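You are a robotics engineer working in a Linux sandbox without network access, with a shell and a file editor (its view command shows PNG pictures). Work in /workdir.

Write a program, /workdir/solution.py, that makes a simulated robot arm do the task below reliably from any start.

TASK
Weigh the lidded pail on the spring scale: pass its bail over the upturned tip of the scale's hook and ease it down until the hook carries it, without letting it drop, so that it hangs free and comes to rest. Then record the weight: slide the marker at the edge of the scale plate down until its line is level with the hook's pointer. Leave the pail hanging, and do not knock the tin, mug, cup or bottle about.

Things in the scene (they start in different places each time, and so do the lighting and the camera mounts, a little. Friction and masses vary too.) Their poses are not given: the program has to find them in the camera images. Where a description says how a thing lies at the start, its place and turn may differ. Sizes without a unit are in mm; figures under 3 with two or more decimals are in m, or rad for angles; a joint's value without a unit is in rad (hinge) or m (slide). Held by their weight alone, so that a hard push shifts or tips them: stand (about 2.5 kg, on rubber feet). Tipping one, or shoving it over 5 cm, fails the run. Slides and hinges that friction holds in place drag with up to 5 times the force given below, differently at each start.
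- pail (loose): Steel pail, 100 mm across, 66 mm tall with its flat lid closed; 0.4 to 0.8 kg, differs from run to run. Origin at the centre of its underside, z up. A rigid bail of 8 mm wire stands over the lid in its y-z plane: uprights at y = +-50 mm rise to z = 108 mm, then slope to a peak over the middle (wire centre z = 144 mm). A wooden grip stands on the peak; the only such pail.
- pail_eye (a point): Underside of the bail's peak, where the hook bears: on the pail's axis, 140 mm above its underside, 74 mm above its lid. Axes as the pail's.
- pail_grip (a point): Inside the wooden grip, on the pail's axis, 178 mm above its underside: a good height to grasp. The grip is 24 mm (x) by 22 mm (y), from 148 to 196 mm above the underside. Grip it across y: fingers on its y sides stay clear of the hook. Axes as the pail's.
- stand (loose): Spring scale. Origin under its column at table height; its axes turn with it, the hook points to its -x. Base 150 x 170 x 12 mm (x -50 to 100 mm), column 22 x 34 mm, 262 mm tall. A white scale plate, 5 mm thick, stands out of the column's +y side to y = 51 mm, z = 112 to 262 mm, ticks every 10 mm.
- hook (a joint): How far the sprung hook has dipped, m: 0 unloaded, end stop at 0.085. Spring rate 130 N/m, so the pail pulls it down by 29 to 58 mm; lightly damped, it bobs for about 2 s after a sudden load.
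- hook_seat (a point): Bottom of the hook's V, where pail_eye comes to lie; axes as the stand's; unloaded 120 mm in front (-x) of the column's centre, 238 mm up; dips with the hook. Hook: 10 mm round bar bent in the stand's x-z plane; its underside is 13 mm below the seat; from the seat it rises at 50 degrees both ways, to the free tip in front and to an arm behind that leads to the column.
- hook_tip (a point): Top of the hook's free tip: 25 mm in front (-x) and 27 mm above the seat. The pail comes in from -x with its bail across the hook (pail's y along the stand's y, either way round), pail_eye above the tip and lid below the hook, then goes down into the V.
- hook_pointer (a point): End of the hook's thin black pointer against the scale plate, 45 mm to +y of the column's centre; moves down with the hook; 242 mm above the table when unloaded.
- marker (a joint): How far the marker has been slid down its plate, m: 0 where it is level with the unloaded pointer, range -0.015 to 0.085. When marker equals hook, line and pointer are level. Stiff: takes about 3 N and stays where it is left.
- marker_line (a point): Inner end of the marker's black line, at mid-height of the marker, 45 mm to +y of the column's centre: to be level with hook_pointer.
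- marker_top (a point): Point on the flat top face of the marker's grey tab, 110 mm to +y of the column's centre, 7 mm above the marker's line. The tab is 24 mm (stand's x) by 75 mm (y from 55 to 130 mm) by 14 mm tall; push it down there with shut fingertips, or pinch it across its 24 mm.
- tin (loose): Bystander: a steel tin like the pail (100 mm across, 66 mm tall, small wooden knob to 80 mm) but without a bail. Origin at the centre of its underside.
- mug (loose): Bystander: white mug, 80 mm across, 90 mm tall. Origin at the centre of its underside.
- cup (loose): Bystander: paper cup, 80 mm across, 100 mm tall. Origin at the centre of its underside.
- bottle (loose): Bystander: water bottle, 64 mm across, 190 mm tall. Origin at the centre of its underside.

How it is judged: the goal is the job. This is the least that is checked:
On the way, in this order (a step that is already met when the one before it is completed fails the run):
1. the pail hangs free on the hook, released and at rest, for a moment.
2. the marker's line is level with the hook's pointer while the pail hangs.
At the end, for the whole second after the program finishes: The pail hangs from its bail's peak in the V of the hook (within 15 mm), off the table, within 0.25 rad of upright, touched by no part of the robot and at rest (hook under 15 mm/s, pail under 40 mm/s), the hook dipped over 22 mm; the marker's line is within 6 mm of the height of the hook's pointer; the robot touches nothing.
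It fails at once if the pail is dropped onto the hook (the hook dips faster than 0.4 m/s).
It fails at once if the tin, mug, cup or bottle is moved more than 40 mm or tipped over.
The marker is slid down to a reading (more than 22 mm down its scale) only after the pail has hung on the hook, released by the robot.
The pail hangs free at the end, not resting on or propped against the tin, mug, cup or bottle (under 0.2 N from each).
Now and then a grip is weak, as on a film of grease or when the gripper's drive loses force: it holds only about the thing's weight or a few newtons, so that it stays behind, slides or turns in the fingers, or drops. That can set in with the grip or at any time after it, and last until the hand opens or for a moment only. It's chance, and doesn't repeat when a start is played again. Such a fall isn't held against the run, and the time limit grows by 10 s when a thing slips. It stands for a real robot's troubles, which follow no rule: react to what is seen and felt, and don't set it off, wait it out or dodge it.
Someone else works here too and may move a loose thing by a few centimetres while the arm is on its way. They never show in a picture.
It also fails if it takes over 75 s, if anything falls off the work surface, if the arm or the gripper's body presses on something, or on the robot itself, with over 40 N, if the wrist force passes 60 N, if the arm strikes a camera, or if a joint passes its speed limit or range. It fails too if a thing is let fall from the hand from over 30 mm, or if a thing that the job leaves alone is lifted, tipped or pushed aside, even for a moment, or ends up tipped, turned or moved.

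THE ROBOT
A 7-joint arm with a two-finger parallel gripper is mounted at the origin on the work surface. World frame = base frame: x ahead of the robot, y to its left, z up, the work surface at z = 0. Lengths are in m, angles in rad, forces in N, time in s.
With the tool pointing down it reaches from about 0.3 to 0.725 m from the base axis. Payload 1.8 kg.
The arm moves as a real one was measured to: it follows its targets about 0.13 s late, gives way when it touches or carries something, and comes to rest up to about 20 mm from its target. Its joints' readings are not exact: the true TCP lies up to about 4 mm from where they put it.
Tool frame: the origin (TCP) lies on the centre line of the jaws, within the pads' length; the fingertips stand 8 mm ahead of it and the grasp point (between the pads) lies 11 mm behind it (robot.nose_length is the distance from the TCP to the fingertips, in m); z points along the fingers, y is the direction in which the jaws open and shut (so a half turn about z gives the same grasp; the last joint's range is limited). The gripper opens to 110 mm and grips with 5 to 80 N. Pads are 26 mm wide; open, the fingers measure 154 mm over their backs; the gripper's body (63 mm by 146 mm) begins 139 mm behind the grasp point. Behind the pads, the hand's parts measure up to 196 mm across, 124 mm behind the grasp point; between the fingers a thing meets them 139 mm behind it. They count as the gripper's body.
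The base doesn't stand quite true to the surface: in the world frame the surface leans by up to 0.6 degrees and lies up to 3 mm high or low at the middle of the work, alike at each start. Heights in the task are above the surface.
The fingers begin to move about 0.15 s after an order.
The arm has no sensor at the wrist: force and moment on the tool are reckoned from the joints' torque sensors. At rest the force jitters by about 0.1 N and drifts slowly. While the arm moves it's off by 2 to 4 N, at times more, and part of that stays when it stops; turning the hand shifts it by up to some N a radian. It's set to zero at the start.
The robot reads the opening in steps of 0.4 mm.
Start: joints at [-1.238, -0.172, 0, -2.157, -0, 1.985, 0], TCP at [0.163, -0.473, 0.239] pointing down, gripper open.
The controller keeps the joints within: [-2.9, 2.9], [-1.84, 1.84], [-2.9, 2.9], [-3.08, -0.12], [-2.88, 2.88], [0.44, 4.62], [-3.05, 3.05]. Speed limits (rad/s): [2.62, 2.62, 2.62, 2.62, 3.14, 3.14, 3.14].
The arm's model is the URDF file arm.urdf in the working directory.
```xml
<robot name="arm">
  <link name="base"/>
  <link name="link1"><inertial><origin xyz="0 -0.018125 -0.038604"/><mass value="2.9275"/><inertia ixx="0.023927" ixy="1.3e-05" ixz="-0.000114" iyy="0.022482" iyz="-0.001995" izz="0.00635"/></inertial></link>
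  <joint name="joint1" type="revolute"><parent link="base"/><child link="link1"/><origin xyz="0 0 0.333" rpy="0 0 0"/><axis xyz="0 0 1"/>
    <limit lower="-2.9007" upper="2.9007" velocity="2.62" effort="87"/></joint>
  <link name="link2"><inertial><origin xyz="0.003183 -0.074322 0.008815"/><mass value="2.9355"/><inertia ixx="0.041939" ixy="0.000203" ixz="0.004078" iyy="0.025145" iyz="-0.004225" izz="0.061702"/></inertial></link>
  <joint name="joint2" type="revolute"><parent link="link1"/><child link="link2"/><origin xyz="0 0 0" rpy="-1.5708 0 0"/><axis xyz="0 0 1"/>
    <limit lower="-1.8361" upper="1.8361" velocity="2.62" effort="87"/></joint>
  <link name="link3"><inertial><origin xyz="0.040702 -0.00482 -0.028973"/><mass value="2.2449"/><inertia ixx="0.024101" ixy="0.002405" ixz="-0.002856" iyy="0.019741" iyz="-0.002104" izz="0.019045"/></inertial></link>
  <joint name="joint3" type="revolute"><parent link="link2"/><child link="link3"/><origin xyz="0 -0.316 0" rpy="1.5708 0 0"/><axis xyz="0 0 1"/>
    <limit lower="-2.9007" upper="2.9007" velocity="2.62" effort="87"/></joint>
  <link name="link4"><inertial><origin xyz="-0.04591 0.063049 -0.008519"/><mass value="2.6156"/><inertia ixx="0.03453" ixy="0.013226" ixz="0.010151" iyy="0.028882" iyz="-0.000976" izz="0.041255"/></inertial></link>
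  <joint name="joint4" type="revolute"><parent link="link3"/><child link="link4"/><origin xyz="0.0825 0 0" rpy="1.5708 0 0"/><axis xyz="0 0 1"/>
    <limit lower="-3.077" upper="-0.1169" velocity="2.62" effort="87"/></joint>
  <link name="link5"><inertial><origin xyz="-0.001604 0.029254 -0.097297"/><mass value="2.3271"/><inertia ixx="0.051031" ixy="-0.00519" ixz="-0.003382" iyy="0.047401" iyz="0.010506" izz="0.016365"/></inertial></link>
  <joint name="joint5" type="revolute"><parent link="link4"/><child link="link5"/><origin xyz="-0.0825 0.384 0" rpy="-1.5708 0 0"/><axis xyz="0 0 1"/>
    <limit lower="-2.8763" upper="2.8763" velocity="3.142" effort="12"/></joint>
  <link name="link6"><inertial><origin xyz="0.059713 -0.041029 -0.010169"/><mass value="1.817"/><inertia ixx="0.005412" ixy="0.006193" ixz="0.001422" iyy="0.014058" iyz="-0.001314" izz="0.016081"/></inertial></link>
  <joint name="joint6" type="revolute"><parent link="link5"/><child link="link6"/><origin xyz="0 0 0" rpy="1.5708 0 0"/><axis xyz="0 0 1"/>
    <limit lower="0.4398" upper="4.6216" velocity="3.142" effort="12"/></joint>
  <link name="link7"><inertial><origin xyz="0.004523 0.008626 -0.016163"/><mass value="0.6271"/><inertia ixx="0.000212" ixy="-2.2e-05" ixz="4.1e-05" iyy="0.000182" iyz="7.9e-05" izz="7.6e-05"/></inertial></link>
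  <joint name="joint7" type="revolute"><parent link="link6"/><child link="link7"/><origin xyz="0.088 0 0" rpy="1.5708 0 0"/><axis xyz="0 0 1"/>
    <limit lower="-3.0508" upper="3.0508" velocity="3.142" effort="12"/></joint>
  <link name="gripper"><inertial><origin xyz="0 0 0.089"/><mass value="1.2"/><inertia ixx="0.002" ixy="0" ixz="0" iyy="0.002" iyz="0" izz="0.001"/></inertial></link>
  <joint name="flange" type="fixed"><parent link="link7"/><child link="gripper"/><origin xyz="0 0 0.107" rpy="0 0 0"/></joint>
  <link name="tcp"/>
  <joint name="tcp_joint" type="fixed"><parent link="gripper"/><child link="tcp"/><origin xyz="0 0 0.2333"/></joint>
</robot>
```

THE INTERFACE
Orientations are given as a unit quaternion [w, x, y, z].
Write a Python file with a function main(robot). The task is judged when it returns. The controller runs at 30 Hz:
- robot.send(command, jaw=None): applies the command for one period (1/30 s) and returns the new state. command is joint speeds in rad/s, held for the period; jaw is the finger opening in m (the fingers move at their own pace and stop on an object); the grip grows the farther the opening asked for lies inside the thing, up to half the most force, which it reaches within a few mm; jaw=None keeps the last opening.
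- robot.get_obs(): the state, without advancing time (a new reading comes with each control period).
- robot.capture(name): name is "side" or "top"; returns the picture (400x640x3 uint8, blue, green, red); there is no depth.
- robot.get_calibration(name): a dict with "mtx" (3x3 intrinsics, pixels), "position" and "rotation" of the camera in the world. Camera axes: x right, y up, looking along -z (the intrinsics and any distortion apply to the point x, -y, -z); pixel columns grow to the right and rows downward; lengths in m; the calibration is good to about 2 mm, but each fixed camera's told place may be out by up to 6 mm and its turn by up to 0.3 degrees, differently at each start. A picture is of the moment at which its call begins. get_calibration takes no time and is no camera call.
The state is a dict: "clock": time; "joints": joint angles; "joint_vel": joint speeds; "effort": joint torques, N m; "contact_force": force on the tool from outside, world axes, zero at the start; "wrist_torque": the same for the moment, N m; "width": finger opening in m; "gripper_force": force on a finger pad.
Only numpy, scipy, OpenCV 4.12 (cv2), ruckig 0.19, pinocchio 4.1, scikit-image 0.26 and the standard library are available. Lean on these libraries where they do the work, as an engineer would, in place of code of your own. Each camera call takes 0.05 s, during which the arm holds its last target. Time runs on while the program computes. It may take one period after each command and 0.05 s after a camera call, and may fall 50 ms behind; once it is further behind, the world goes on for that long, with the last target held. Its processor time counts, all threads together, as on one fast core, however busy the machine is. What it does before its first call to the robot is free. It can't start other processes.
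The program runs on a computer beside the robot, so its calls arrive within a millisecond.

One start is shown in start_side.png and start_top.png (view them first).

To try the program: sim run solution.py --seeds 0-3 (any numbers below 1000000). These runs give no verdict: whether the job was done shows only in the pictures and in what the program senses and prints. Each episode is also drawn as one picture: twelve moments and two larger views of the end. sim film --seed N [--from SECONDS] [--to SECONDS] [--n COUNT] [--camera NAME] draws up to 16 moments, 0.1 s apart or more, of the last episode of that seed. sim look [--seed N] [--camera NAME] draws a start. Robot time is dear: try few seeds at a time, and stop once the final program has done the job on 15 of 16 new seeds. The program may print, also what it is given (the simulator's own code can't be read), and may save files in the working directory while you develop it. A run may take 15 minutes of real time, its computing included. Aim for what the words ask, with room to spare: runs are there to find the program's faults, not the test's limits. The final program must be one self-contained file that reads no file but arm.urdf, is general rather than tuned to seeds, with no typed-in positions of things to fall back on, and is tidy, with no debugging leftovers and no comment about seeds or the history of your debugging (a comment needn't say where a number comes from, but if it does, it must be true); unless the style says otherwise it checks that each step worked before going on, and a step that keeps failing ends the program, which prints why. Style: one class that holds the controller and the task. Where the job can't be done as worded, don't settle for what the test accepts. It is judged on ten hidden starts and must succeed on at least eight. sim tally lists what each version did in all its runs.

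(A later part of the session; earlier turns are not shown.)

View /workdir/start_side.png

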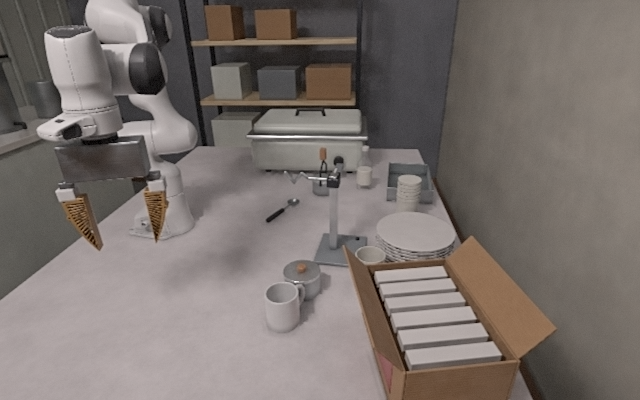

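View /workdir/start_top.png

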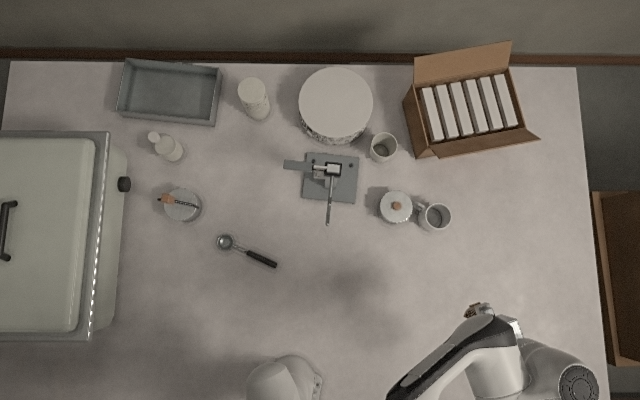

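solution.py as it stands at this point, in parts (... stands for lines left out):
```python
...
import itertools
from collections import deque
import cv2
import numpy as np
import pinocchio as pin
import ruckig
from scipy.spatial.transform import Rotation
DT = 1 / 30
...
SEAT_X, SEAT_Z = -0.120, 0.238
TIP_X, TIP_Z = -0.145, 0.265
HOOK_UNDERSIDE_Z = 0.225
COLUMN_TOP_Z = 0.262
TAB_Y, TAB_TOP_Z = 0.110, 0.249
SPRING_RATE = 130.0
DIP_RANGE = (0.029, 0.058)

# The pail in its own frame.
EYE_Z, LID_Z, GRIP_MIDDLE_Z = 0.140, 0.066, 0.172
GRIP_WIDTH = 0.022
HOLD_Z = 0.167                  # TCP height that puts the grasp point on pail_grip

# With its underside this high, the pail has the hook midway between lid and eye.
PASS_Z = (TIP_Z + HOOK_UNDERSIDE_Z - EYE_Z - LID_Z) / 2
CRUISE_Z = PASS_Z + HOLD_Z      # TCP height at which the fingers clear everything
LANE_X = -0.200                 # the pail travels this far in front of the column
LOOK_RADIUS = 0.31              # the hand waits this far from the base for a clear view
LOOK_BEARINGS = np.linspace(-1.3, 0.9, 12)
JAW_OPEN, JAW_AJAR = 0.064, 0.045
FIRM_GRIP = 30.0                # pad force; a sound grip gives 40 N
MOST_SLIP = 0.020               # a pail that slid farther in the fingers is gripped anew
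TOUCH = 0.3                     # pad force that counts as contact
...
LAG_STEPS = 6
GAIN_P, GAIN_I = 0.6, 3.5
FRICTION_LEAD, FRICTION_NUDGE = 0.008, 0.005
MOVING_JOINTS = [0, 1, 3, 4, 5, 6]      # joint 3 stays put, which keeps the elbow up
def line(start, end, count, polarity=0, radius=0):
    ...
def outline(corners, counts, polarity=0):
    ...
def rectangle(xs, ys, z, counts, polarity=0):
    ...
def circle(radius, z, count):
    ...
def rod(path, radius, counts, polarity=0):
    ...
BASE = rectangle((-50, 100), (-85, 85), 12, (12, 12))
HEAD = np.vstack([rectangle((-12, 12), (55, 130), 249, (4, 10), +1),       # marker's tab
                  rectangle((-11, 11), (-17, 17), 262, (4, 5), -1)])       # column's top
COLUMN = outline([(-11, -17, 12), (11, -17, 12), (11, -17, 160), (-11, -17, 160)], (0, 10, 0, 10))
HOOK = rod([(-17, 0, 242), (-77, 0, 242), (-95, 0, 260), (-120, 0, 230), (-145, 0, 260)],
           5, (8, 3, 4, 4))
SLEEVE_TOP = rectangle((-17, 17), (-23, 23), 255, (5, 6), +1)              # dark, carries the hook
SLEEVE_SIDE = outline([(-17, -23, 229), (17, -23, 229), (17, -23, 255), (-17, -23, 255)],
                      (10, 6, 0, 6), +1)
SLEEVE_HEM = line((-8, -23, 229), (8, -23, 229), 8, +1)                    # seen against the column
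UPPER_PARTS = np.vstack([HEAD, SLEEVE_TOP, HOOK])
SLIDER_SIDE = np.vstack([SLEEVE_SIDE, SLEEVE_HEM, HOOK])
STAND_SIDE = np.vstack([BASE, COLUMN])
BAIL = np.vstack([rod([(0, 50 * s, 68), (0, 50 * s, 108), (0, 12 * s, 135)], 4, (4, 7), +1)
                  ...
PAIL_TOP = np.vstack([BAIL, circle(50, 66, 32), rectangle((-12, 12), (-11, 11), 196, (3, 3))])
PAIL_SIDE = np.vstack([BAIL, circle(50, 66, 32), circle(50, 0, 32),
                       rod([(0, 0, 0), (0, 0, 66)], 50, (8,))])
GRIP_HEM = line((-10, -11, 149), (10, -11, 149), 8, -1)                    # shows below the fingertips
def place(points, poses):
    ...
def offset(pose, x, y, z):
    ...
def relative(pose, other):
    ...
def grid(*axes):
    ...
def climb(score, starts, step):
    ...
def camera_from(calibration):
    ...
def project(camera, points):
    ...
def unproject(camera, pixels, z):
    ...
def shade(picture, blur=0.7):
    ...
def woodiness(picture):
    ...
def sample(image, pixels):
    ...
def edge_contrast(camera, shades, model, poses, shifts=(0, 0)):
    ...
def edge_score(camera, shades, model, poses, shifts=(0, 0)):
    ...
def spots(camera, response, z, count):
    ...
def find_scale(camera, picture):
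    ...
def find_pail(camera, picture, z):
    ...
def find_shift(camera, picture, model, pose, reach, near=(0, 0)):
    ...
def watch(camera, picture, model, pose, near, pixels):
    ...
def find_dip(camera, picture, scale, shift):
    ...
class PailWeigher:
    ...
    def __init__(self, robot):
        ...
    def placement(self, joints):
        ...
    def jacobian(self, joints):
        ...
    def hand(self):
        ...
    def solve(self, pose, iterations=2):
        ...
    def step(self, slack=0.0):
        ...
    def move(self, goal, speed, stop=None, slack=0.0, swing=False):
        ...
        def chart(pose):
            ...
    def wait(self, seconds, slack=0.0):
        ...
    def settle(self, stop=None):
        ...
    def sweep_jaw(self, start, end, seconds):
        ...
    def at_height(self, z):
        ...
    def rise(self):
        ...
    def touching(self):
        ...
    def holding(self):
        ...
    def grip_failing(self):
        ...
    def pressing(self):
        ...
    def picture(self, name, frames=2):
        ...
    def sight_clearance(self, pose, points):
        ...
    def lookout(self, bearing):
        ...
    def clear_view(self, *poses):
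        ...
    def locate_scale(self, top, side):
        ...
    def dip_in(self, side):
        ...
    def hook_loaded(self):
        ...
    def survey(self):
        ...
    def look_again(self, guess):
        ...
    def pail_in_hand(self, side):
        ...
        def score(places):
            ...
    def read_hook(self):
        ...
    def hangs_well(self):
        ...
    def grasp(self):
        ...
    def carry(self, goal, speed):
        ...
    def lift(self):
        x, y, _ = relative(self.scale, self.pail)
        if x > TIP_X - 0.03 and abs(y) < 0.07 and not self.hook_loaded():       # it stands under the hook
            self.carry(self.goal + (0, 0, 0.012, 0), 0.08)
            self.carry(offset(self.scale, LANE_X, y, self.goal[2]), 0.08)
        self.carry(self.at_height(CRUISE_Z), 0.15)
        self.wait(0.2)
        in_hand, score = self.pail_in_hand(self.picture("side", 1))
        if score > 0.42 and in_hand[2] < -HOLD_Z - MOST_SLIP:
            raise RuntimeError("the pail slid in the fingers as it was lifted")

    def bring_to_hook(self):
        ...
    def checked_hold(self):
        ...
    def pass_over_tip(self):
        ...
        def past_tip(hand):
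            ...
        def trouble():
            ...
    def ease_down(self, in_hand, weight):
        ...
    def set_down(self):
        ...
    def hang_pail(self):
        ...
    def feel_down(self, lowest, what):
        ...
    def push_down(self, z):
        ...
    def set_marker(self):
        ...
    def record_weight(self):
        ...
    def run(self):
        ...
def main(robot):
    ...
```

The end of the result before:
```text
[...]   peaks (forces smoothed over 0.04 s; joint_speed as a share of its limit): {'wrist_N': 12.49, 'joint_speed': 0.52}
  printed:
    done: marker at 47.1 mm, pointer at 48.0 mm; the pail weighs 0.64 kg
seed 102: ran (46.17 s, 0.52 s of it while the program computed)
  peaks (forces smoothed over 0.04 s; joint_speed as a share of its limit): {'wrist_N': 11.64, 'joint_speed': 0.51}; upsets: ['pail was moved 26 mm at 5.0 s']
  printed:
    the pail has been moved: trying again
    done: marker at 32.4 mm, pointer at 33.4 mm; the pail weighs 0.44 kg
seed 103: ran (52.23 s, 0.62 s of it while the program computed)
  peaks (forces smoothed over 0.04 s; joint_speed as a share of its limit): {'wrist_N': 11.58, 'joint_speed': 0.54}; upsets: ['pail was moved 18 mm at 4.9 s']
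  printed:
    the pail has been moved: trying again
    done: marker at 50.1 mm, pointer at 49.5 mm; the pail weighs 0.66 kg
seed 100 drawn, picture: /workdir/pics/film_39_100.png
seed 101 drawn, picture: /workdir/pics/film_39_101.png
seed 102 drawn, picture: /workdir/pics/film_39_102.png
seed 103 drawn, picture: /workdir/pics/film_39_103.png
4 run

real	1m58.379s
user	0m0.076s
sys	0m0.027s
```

```bash
cd /workdir; sim run solution.py --seeds 104-107; cat > ends.py <<'E'
import cv2,sys,glob,numpy as np
A=[]
for s in sys.argv[1:]:
    f=sorted(glob.glob(f'pics/film_*_{s}.png'))[-1];im=cv2.imread(f)
    t=cv2.resize(im[800:1000,130:430],None,fx=1.6,fy=1.6,interpolation=cv2.INTER_CUBIC);d=cv2.resize(im[810:1010,820:1020],None,fx=1.6,fy=1.6,interpolation=cv2.INTER_CUBIC)
    z=np.hstack([t,d]);cv2.putText(z,s,(5,20),0,.7,(0,0,255),2);A.append(z)
cv2.imwrite('/tmp/e.png',np.vstack([np.hstack(A[i:i+2]) for i in range(0,len(A),2)]))
E
python3 ends.py $(seq 100 107)
```

View /tmp/e.png

```text
seed 104: ran (42.78 s, 0.42 s of it while the program computed)
  peaks (forces smoothed over 0.04 s; joint_speed as a share of its limit): {'wrist_N': 12.06, 'joint_speed': 0.53}
  printed:
    done: marker at 33.9 mm, pointer at 34.8 mm; the pail weighs 0.46 kg
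seed 105: ran (55.72 s, 0.53 s of it while the program computed)
  peaks (forces smoothed over 0.04 s; joint_speed as a share of its limit): {'wrist_N': 12.39, 'joint_speed': 0.56}; upsets: ['pail was moved 29 mm at 6.4 s']
  printed:
    the pail has been moved: trying again
    done: marker at 50.9 mm, pointer at 49.7 mm; the pail weighs 0.66 kg
seed 106: ran (43.34 s, 0.42 s of it while the program computed)
  peaks (forces smoothed over 0.04 s; joint_speed as a share of its limit): {'wrist_N': 8.55, 'joint_speed': 0.53}
  printed:
    done: marker at 47.9 mm, pointer at 47.9 mm; the pail weighs 0.64 kg
seed 107: ran (42.46 s, 0.38 s of it while the program computed)
  peaks (forces smoothed over 0.04 s; joint_speed as a share of its limit): {'wrist_N': 7.68, 'joint_speed': 0.54}
  printed:
    done: marker at 31.7 mm, pointer at 32.2 mm; the pail weighs 0.43 kg
seed 104 drawn, picture: /workdir/pics/film_43_104.png
seed 105 drawn, picture: /workdir/pics/film_43_105.png
seed 106 drawn, picture: /workdir/pics/film_43_106.png
seed 107 drawn, picture: /workdir/pics/film_43_107.png
4 run
```

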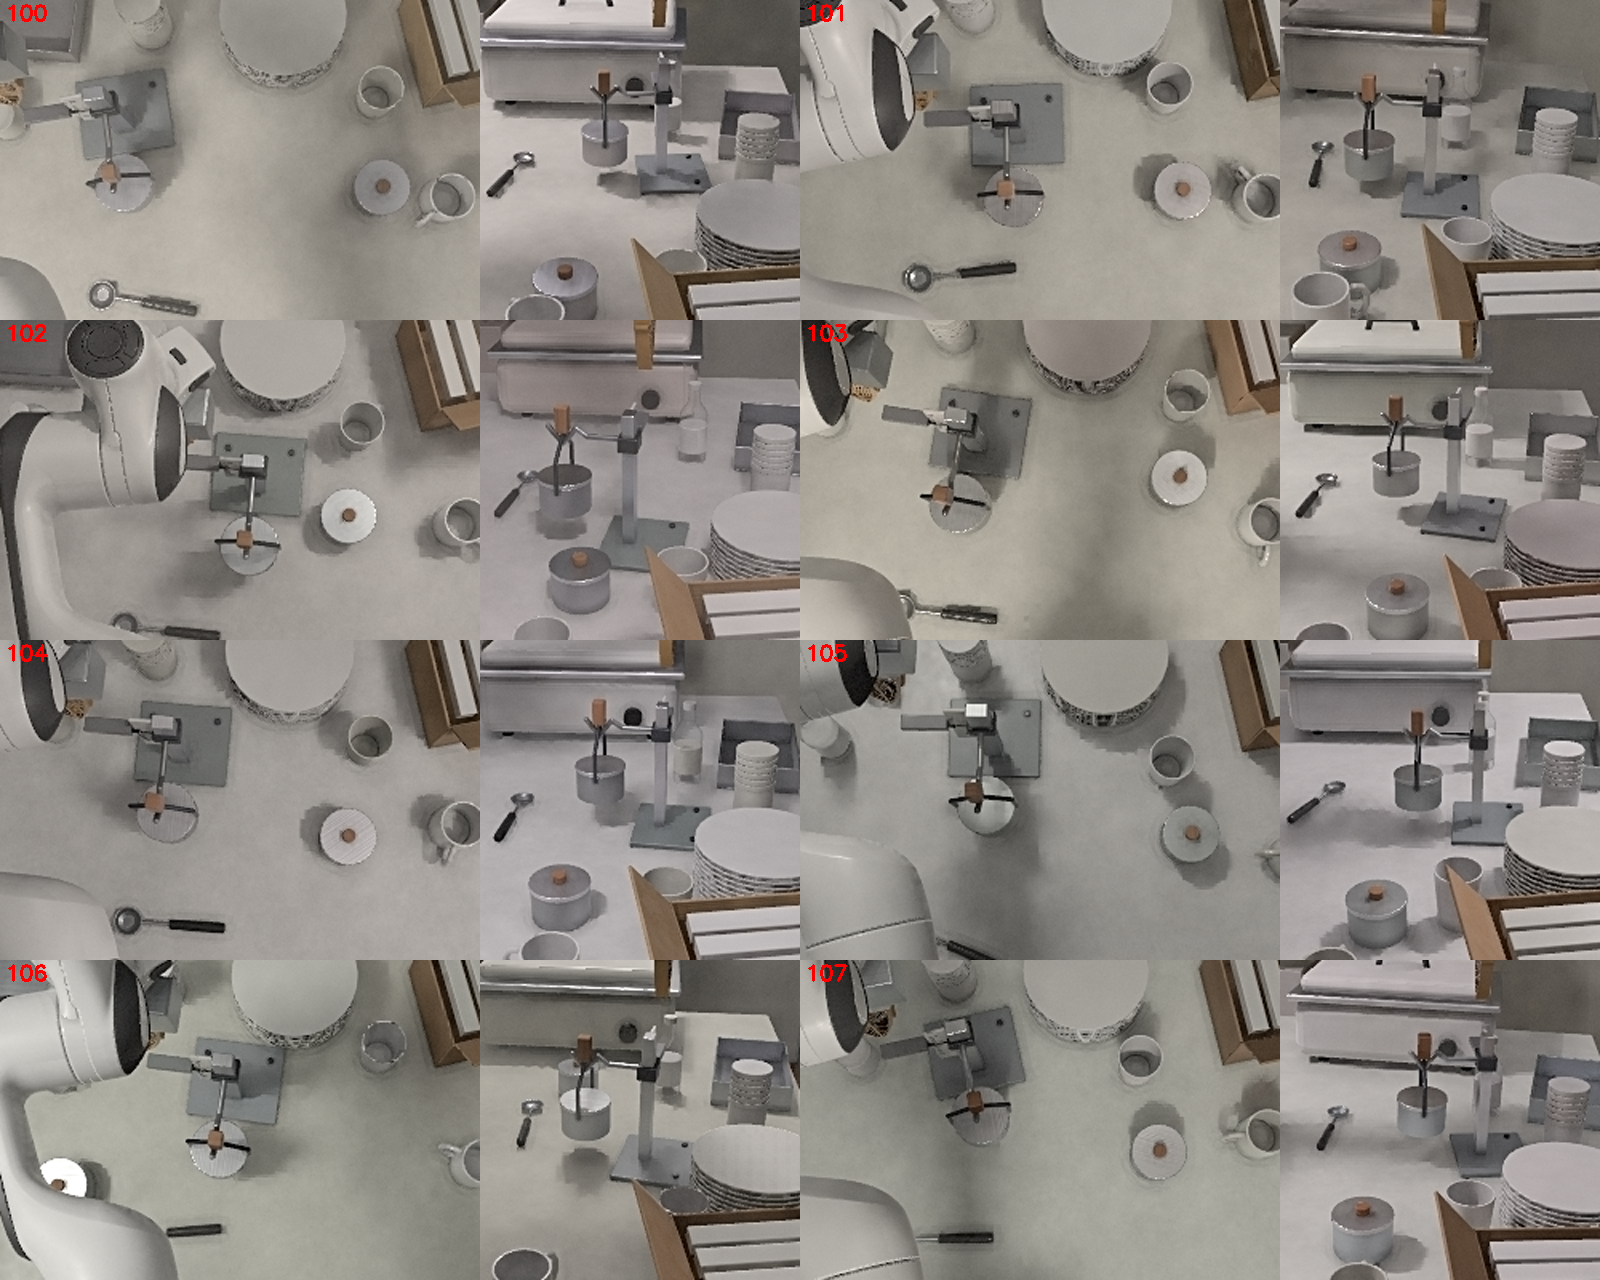

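```bash
cd /workdir; sim run solution.py --seeds 108-111; sim run solution.py --seeds 112-115; python3 ends.py $(seq 108 115)
```

View /tmp/e.png

```text
seed 108: ran (60.58 s, 0.57 s of it while the program computed)
  peaks (forces smoothed over 0.04 s; joint_speed as a share of its limit): {'wrist_N': 12.45, 'joint_speed': 0.5}; upsets: ['pail was moved 27 mm at 4.8 s']
  printed:
    the pail has been moved: trying again
    the grip failed while carrying the pail: trying again
    done: marker at 49.7 mm, pointer at 49.2 mm; the pail weighs 0.65 kg
seed 109: ran (40.63 s, 0.44 s of it while the program computed)
  peaks (forces smoothed over 0.04 s; joint_speed as a share of its limit): {'wrist_N': 7.66, 'joint_speed': 0.51}
  printed:
    done: marker at 36.9 mm, pointer at 37.2 mm; the pail weighs 0.49 kg
seed 110: ran (42.19 s, 0.51 s of it while the program computed)
  peaks (forces smoothed over 0.04 s; joint_speed as a share of its limit): {'wrist_N': 9.35, 'joint_speed': 0.52}
  printed:
    done: marker at 54.1 mm, pointer at 54.0 mm; the pail weighs 0.71 kg
seed 111: ran (45.52 s, 0.43 s of it while the program computed)
  peaks (forces smoothed over 0.04 s; joint_speed as a share of its limit): {'wrist_N': 9.96, 'joint_speed': 0.49}
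  printed:
    done: marker at 37.5 mm, pointer at 38.2 mm; the pail weighs 0.51 kg
seed 108 drawn, picture: /workdir/pics/film_47_108.png
seed 109 drawn, picture: /workdir/pics/film_47_109.png
seed 110 drawn, picture: /workdir/pics/film_47_110.png
seed 111 drawn, picture: /workdir/pics/film_47_111.png
4 run
seed 112: ran (44.98 s, 0.46 s of it while the program computed)
  peaks (forces smoothed over 0.04 s; joint_speed as a share of its limit): {'wrist_N': 12.4, 'joint_speed': 0.53}
  printed:
    done: marker at 44.1 mm, pointer at 43.4 mm; the pail weighs 0.58 kg
seed 113: ran (45.02 s, 0.5 s of it while the program computed)
  peaks (forces smoothed over 0.04 s; joint_speed as a share of its limit): {'wrist_N': 12.54, 'joint_speed': 0.51}
  printed:
    done: marker at 57.8 mm, pointer at 56.9 mm; the pail weighs 0.75 kg
seed 114: ran (43.05 s, 0.63 s of it while the program computed)
  peaks (forces smoothed over 0.04 s; joint_speed as a share of its limit): {'wrist_N': 11.72, 'joint_speed': 0.49}
  printed:
    done: marker at 46.5 mm, pointer at 47.3 mm; the pail weighs 0.63 kg
seed 115: ran (42.46 s, 0.41 s of it while the program computed)
  peaks (forces smoothed over 0.04 s; joint_speed as a share of its limit): {'wrist_N': 10.06, 'joint_speed': 0.53}
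  printed:
    done: marker at 55.2 mm, pointer at 55.8 mm; the pail weighs 0.74 kg
seed 112 drawn, picture: /workdir/pics/film_51_112.png
seed 113 drawn, picture: /workdir/pics/film_51_113.png
seed 114 drawn, picture: /workdir/pics/film_51_114.png
seed 115 drawn, picture: /workdir/pics/film_51_115.png
4 run
```

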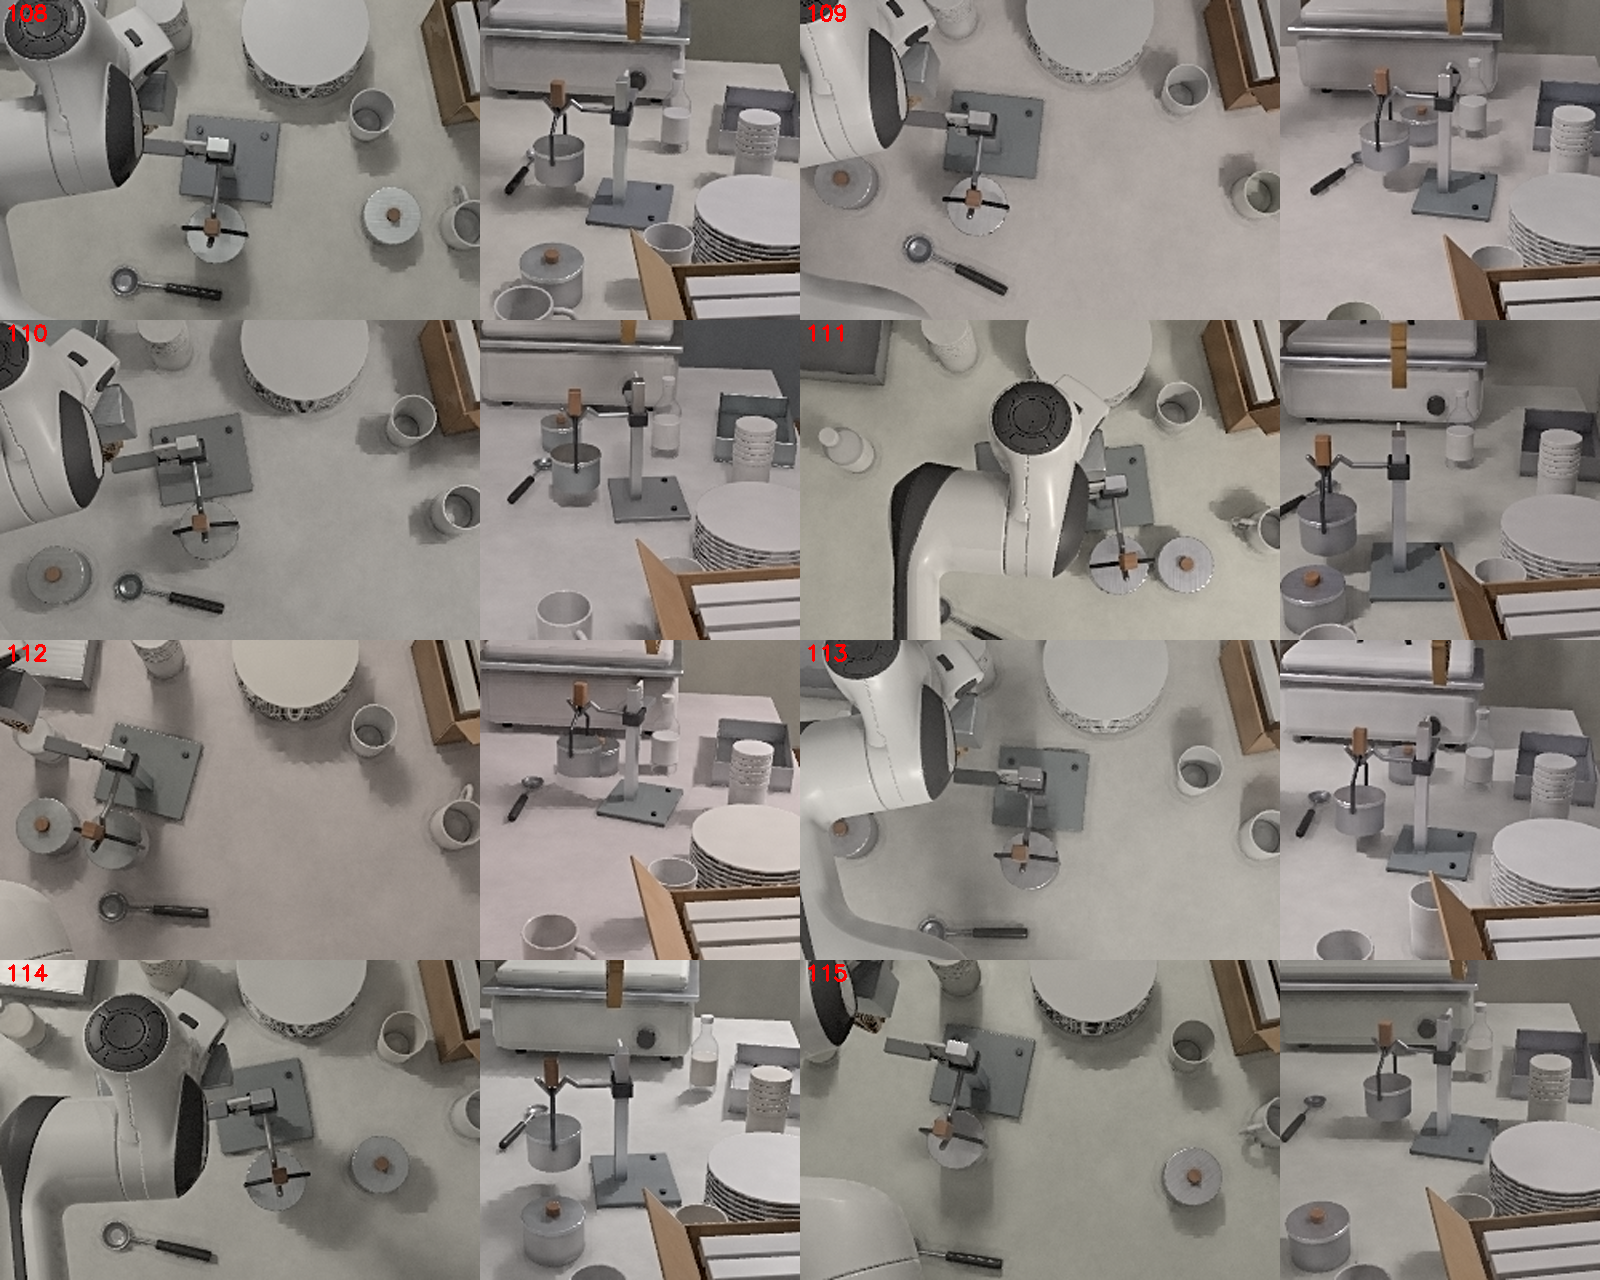

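```bash
cd /workdir; sim film --seed 108 --from 14 --to 21 --n 12; python3 - <<'E'
import cv2,glob,numpy as np
A=[]
for s in range(100,116):
    im=cv2.imread(sorted(glob.glob(f'pics/film_*_{s}.png'))[0])
    a=im[60:225,100:260].astype(int);b=im[450+60:675,1000:1160].astype(int)
    d=np.clip(np.abs(a-b).max(2)*5,0,255).astype('uint8');z=(a*.6).astype('uint8');z[...,2]=np.maximum(z[...,2],d)
    z=cv2.resize(z,None,fx=2.4,fy=2.4,interpolation=cv2.INTER_CUBIC);cv2.putText(z,str(s),(5,20),0,.7,(0,255,255),2);A.append(z)
cv2.imwrite('/tmp/e.png',np.vstack([np.hstack(A[i:i+4]) for i in range(0,16,4)]))
E
sim tally | tail -30; ls -t pics | head -2
```

View /tmp/e.png

```text
picture: /workdir/pics/part_0_108.png
versions 1-2: 20 runs
version 3, exp.py: 1 runs, on seeds 4; peak wrist force 10 N, highest fall 0 mm, largest shift of a thing to be left alone 0 mm
version 4, devrun.py: 2 runs, on seeds 4-5; peak wrist force 8 N, highest fall 0 mm, largest shift of a thing to be left alone 0 mm
version 5, devrun.py: 4 runs, on seeds 0,6,10,12; peak wrist force 12 N, highest fall 0 mm, largest shift of a thing to be left alone 0 mm
version 6, devA.py: 1 runs, on seeds 1; peak wrist force 12 N, highest fall 0 mm, largest shift of a thing to be left alone 0 mm
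version 7, devB.py: 1 runs, on seeds 8; peak wrist force 8 N, highest fall 111 mm, largest shift of a thing to be left alone 0 mm
version 8, devC.py: 1 runs, on seeds 3; peak wrist force 6 N, highest fall 84 mm, largest shift of a thing to be left alone 22 mm
version 9, devD.py: 1 runs, on seeds 9; peak wrist force 13 N, highest fall 0 mm, largest shift of a thing to be left alone 0 mm
version 10, devE.py: 1 runs, on seeds 11; peak wrist force 7 N, highest fall 12 mm, largest shift of a thing to be left alone 0 mm
version 11, devF.py: 1 runs, on seeds 13; peak wrist force 12 N, highest fall 0 mm, largest shift of a thing to be left alone 0 mm
version 12, devG.py: 1 runs, on seeds 17; peak wrist force 12 N, highest fall 0 mm, largest shift of a thing to be left alone 0 mm
version 13, devF.py: 1 runs, on seeds 7; peak wrist force 8 N, highest fall 0 mm, largest shift of a thing to be left alone 0 mm
version 14, solution.py as it stands: 16 runs, on seeds 100-115; peak wrist force 12 N, highest fall 0 mm, largest shift of a thing to be left alone 0 mm
part_0_108.png
film_51_115.png
```

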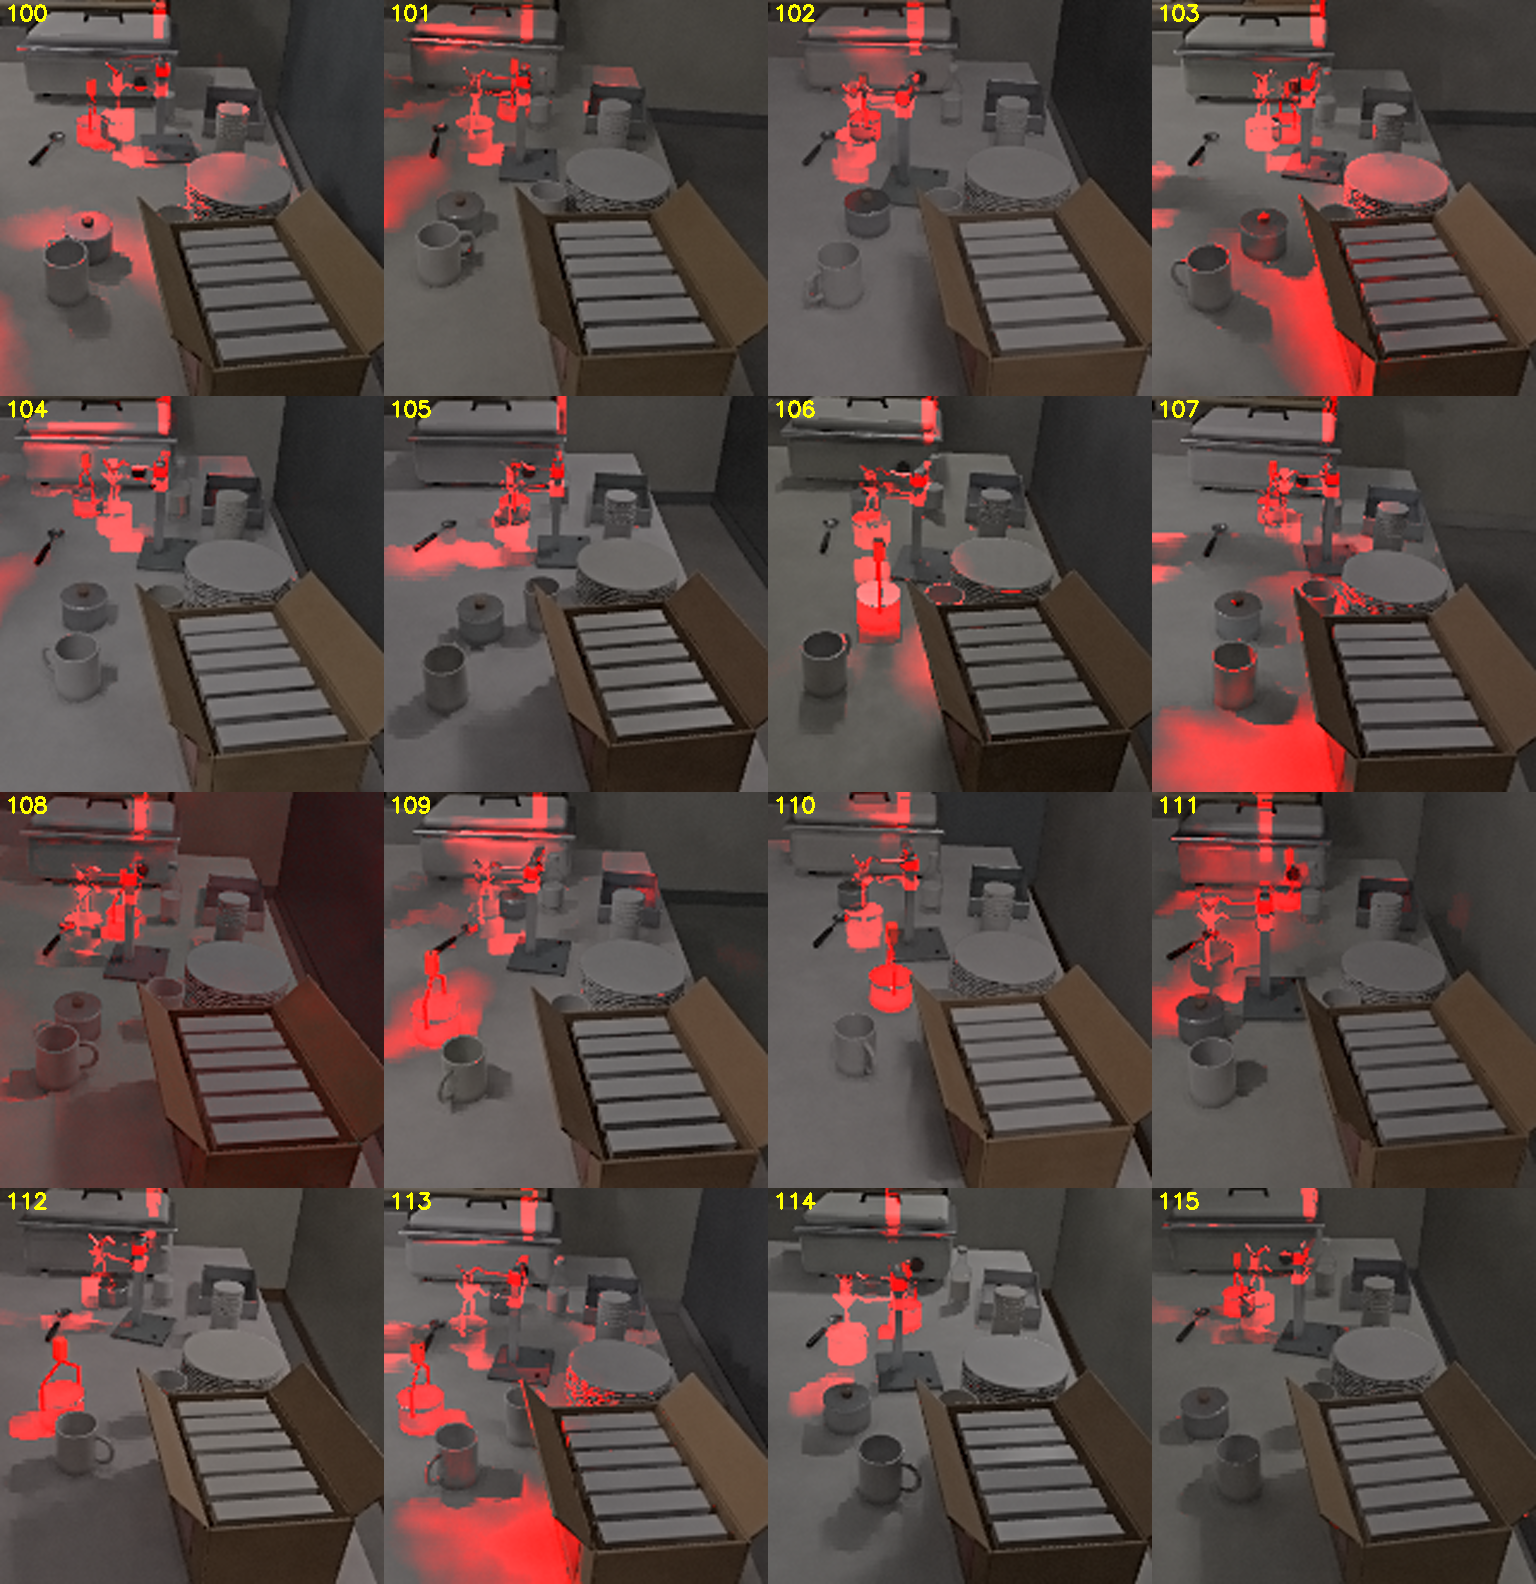

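```bash
cd /workdir; sim film --seed 3 --from 22.8 --to 24.2 --n 8; ls -t pics | head -1; python3 - <<'E'
import pickle,cv2,numpy as np
D=pickle.load(open('logs/7fe6f3.pkl','rb'));S=[(c,im) for n,c,q,im in D['ims'] if n=='side']
P=[min(S,key=lambda x:abs(x[0]-t))[1] for t in(0.1,22.2,25.5,61.5)]
cv2.imwrite('/tmp/a.png',np.hstack([cv2.resize(p[140:300,230:380],None,fx=3,fy=3,interpolation=cv2.INTER_CUBIC) for p in P]))
E
```

View /tmp/a.png

View /workdir/pics/part_0_108.png

```text
picture: /workdir/pics/part_1_3.png
part_1_3.png
```

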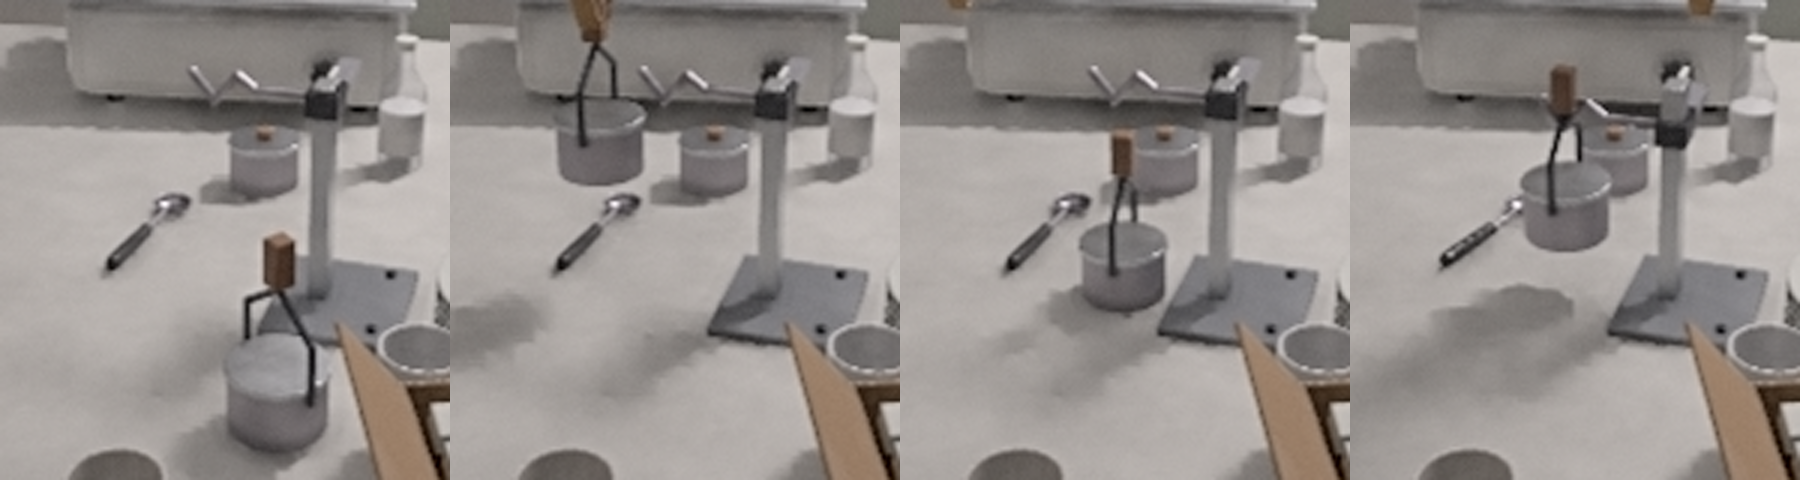

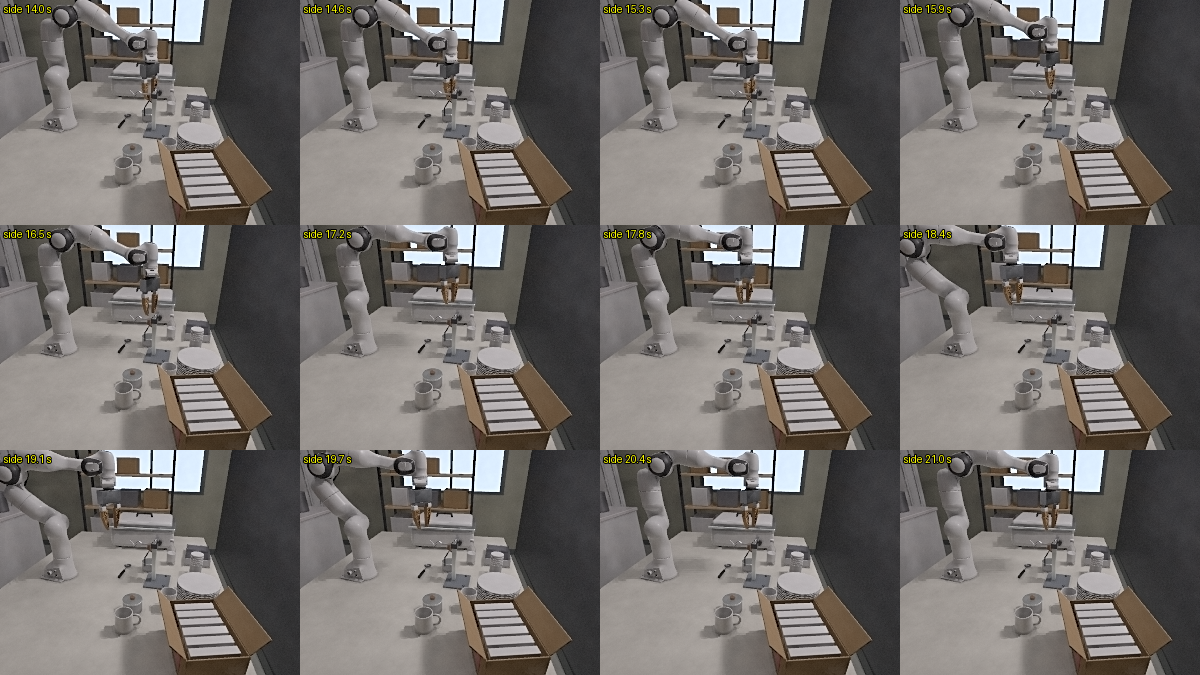

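```bash
cd /workdir; python3 - <<'E'
s=open('solution.py').read()
a=s.index("        if x > TIP_X - 0.03 and");b=s.index("        self.carry(self.at_height(CRUISE_Z), 0.15)")
s=s[:a]+'''        clear_x = TIP_X - 0.03
        if x > clear_x and abs(y) < 0.07 and not self.hook_loaded():
            # It stands under the hook: take it out as high as the headroom allows, and no farther than needed.
            self.carry(self.goal + (0, 0, HOOK_UNDERSIDE_Z - GRIP_TOP_Z - 0.007, 0), 0.05)
            self.settle(self.grip_failing)
            self.carry(offset(self.scale, clear_x, y, self.goal[2]), 0.05)
'''+s[b:]
s=s.replace("EYE_Z, LID_Z, GRIP_MIDDLE_Z = 0.140, 0.066, 0.172","EYE_Z, LID_Z = 0.140, 0.066\nGRIP_MIDDLE_Z, GRIP_TOP_Z = 0.172, 0.196")
open('solution.py','w').write(s)
E
cat solution.py trace.py fC.py rec.py > devC.py; sim run devC.py --seeds 3; sim tally | tail -1; python3 plot.py 7fe6f3 20 40
```

View /tmp/p.png

```text
seed 3: ran (61.19 s, 0.69 s of it while the program computed)
  peaks (forces smoothed over 0.04 s; joint_speed as a share of its limit): {'wrist_N': 5.98, 'joint_speed': 0.56}; upsets: ['pail was moved 25 mm at 4.9 s']
  printed:
    ID 7fe6f3
      0.2 survey scale [ 0.594  -0.0417  0.     -0.1613] pail [ 0.5694 -0.2605  0.      0.73  ] rel [  10.8273 -219.9658    0.    ] dip 0.0
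    the pail has been moved: trying again
      9.6 survey scale [ 0.594  -0.0417  0.     -0.1613] pail [ 0.5569 -0.2398  0.      0.7244] rel [  -4.8142 -201.5523    0.    ] dip 0.1
      15.7 grasp err [-0.1441  0.4744  0.7533  0.1643] w 20.2
      17.3 pail_in_hand [ 5.3125  0.     -3.4375] q 0.63
      21.0 bring_to_hook dip est 31.1
      21.1 pail_in_hand [ 5.8125  0.     -1.5625] q 0.67
      21.7 pail_in_hand [ 5.6875  0.     -0.25  ] q 0.66
      INJECT 22.275 [-0.1827  0.001   0.3106]
    the pail slipped or snagged on its way over the tip: trying again
      24.8 survey scale [ 0.594  -0.0417  0.     -0.1613] pail [ 0.4439 -0.0173  0.0672 -0.1997] rel [-152.1495   -0.0389   67.1529] dip 30.8
      30.1 grasp err [-1.1749 -0.4871  0.1157  0.1576] w 19.8
      31.3 pail_in_hand [ 1.25  0.   14.  ] q 0.57
      33.1 bring_to_hook dip est 31.6
      33.2 pail_in_hand [ 1.4375  0.     14.125 ] q 0.60
      34.2 pail_in_hand [ 1.5625  0.     14.25  ] q 0.59
      40.6 ease_down [-120.6133    0.7699  218.7273] F 1.3
      43.5 survey scale [ 0.594  -0.0417  0.     -0.1613] pail [ 0.4768 -0.0194  0.0674 -0.1753] rel [-119.2574    3.2041   67.4339] dip 30.6
      44.8 read_hook 30.57
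      48.9 feel_down the top of the column 267.71
      53.7 feel_down the marker's tab 252.77
      57.7 feel_down the marker's tab 224.05
      59.8 read_hook 30.56
    done: marker at 30.7 mm, pointer at 30.6 mm; the pail weighs 0.40 kg
seed 3 drawn, picture: /workdir/pics/film_52_3.png
1 run
The program as it stands hasn't run.
```

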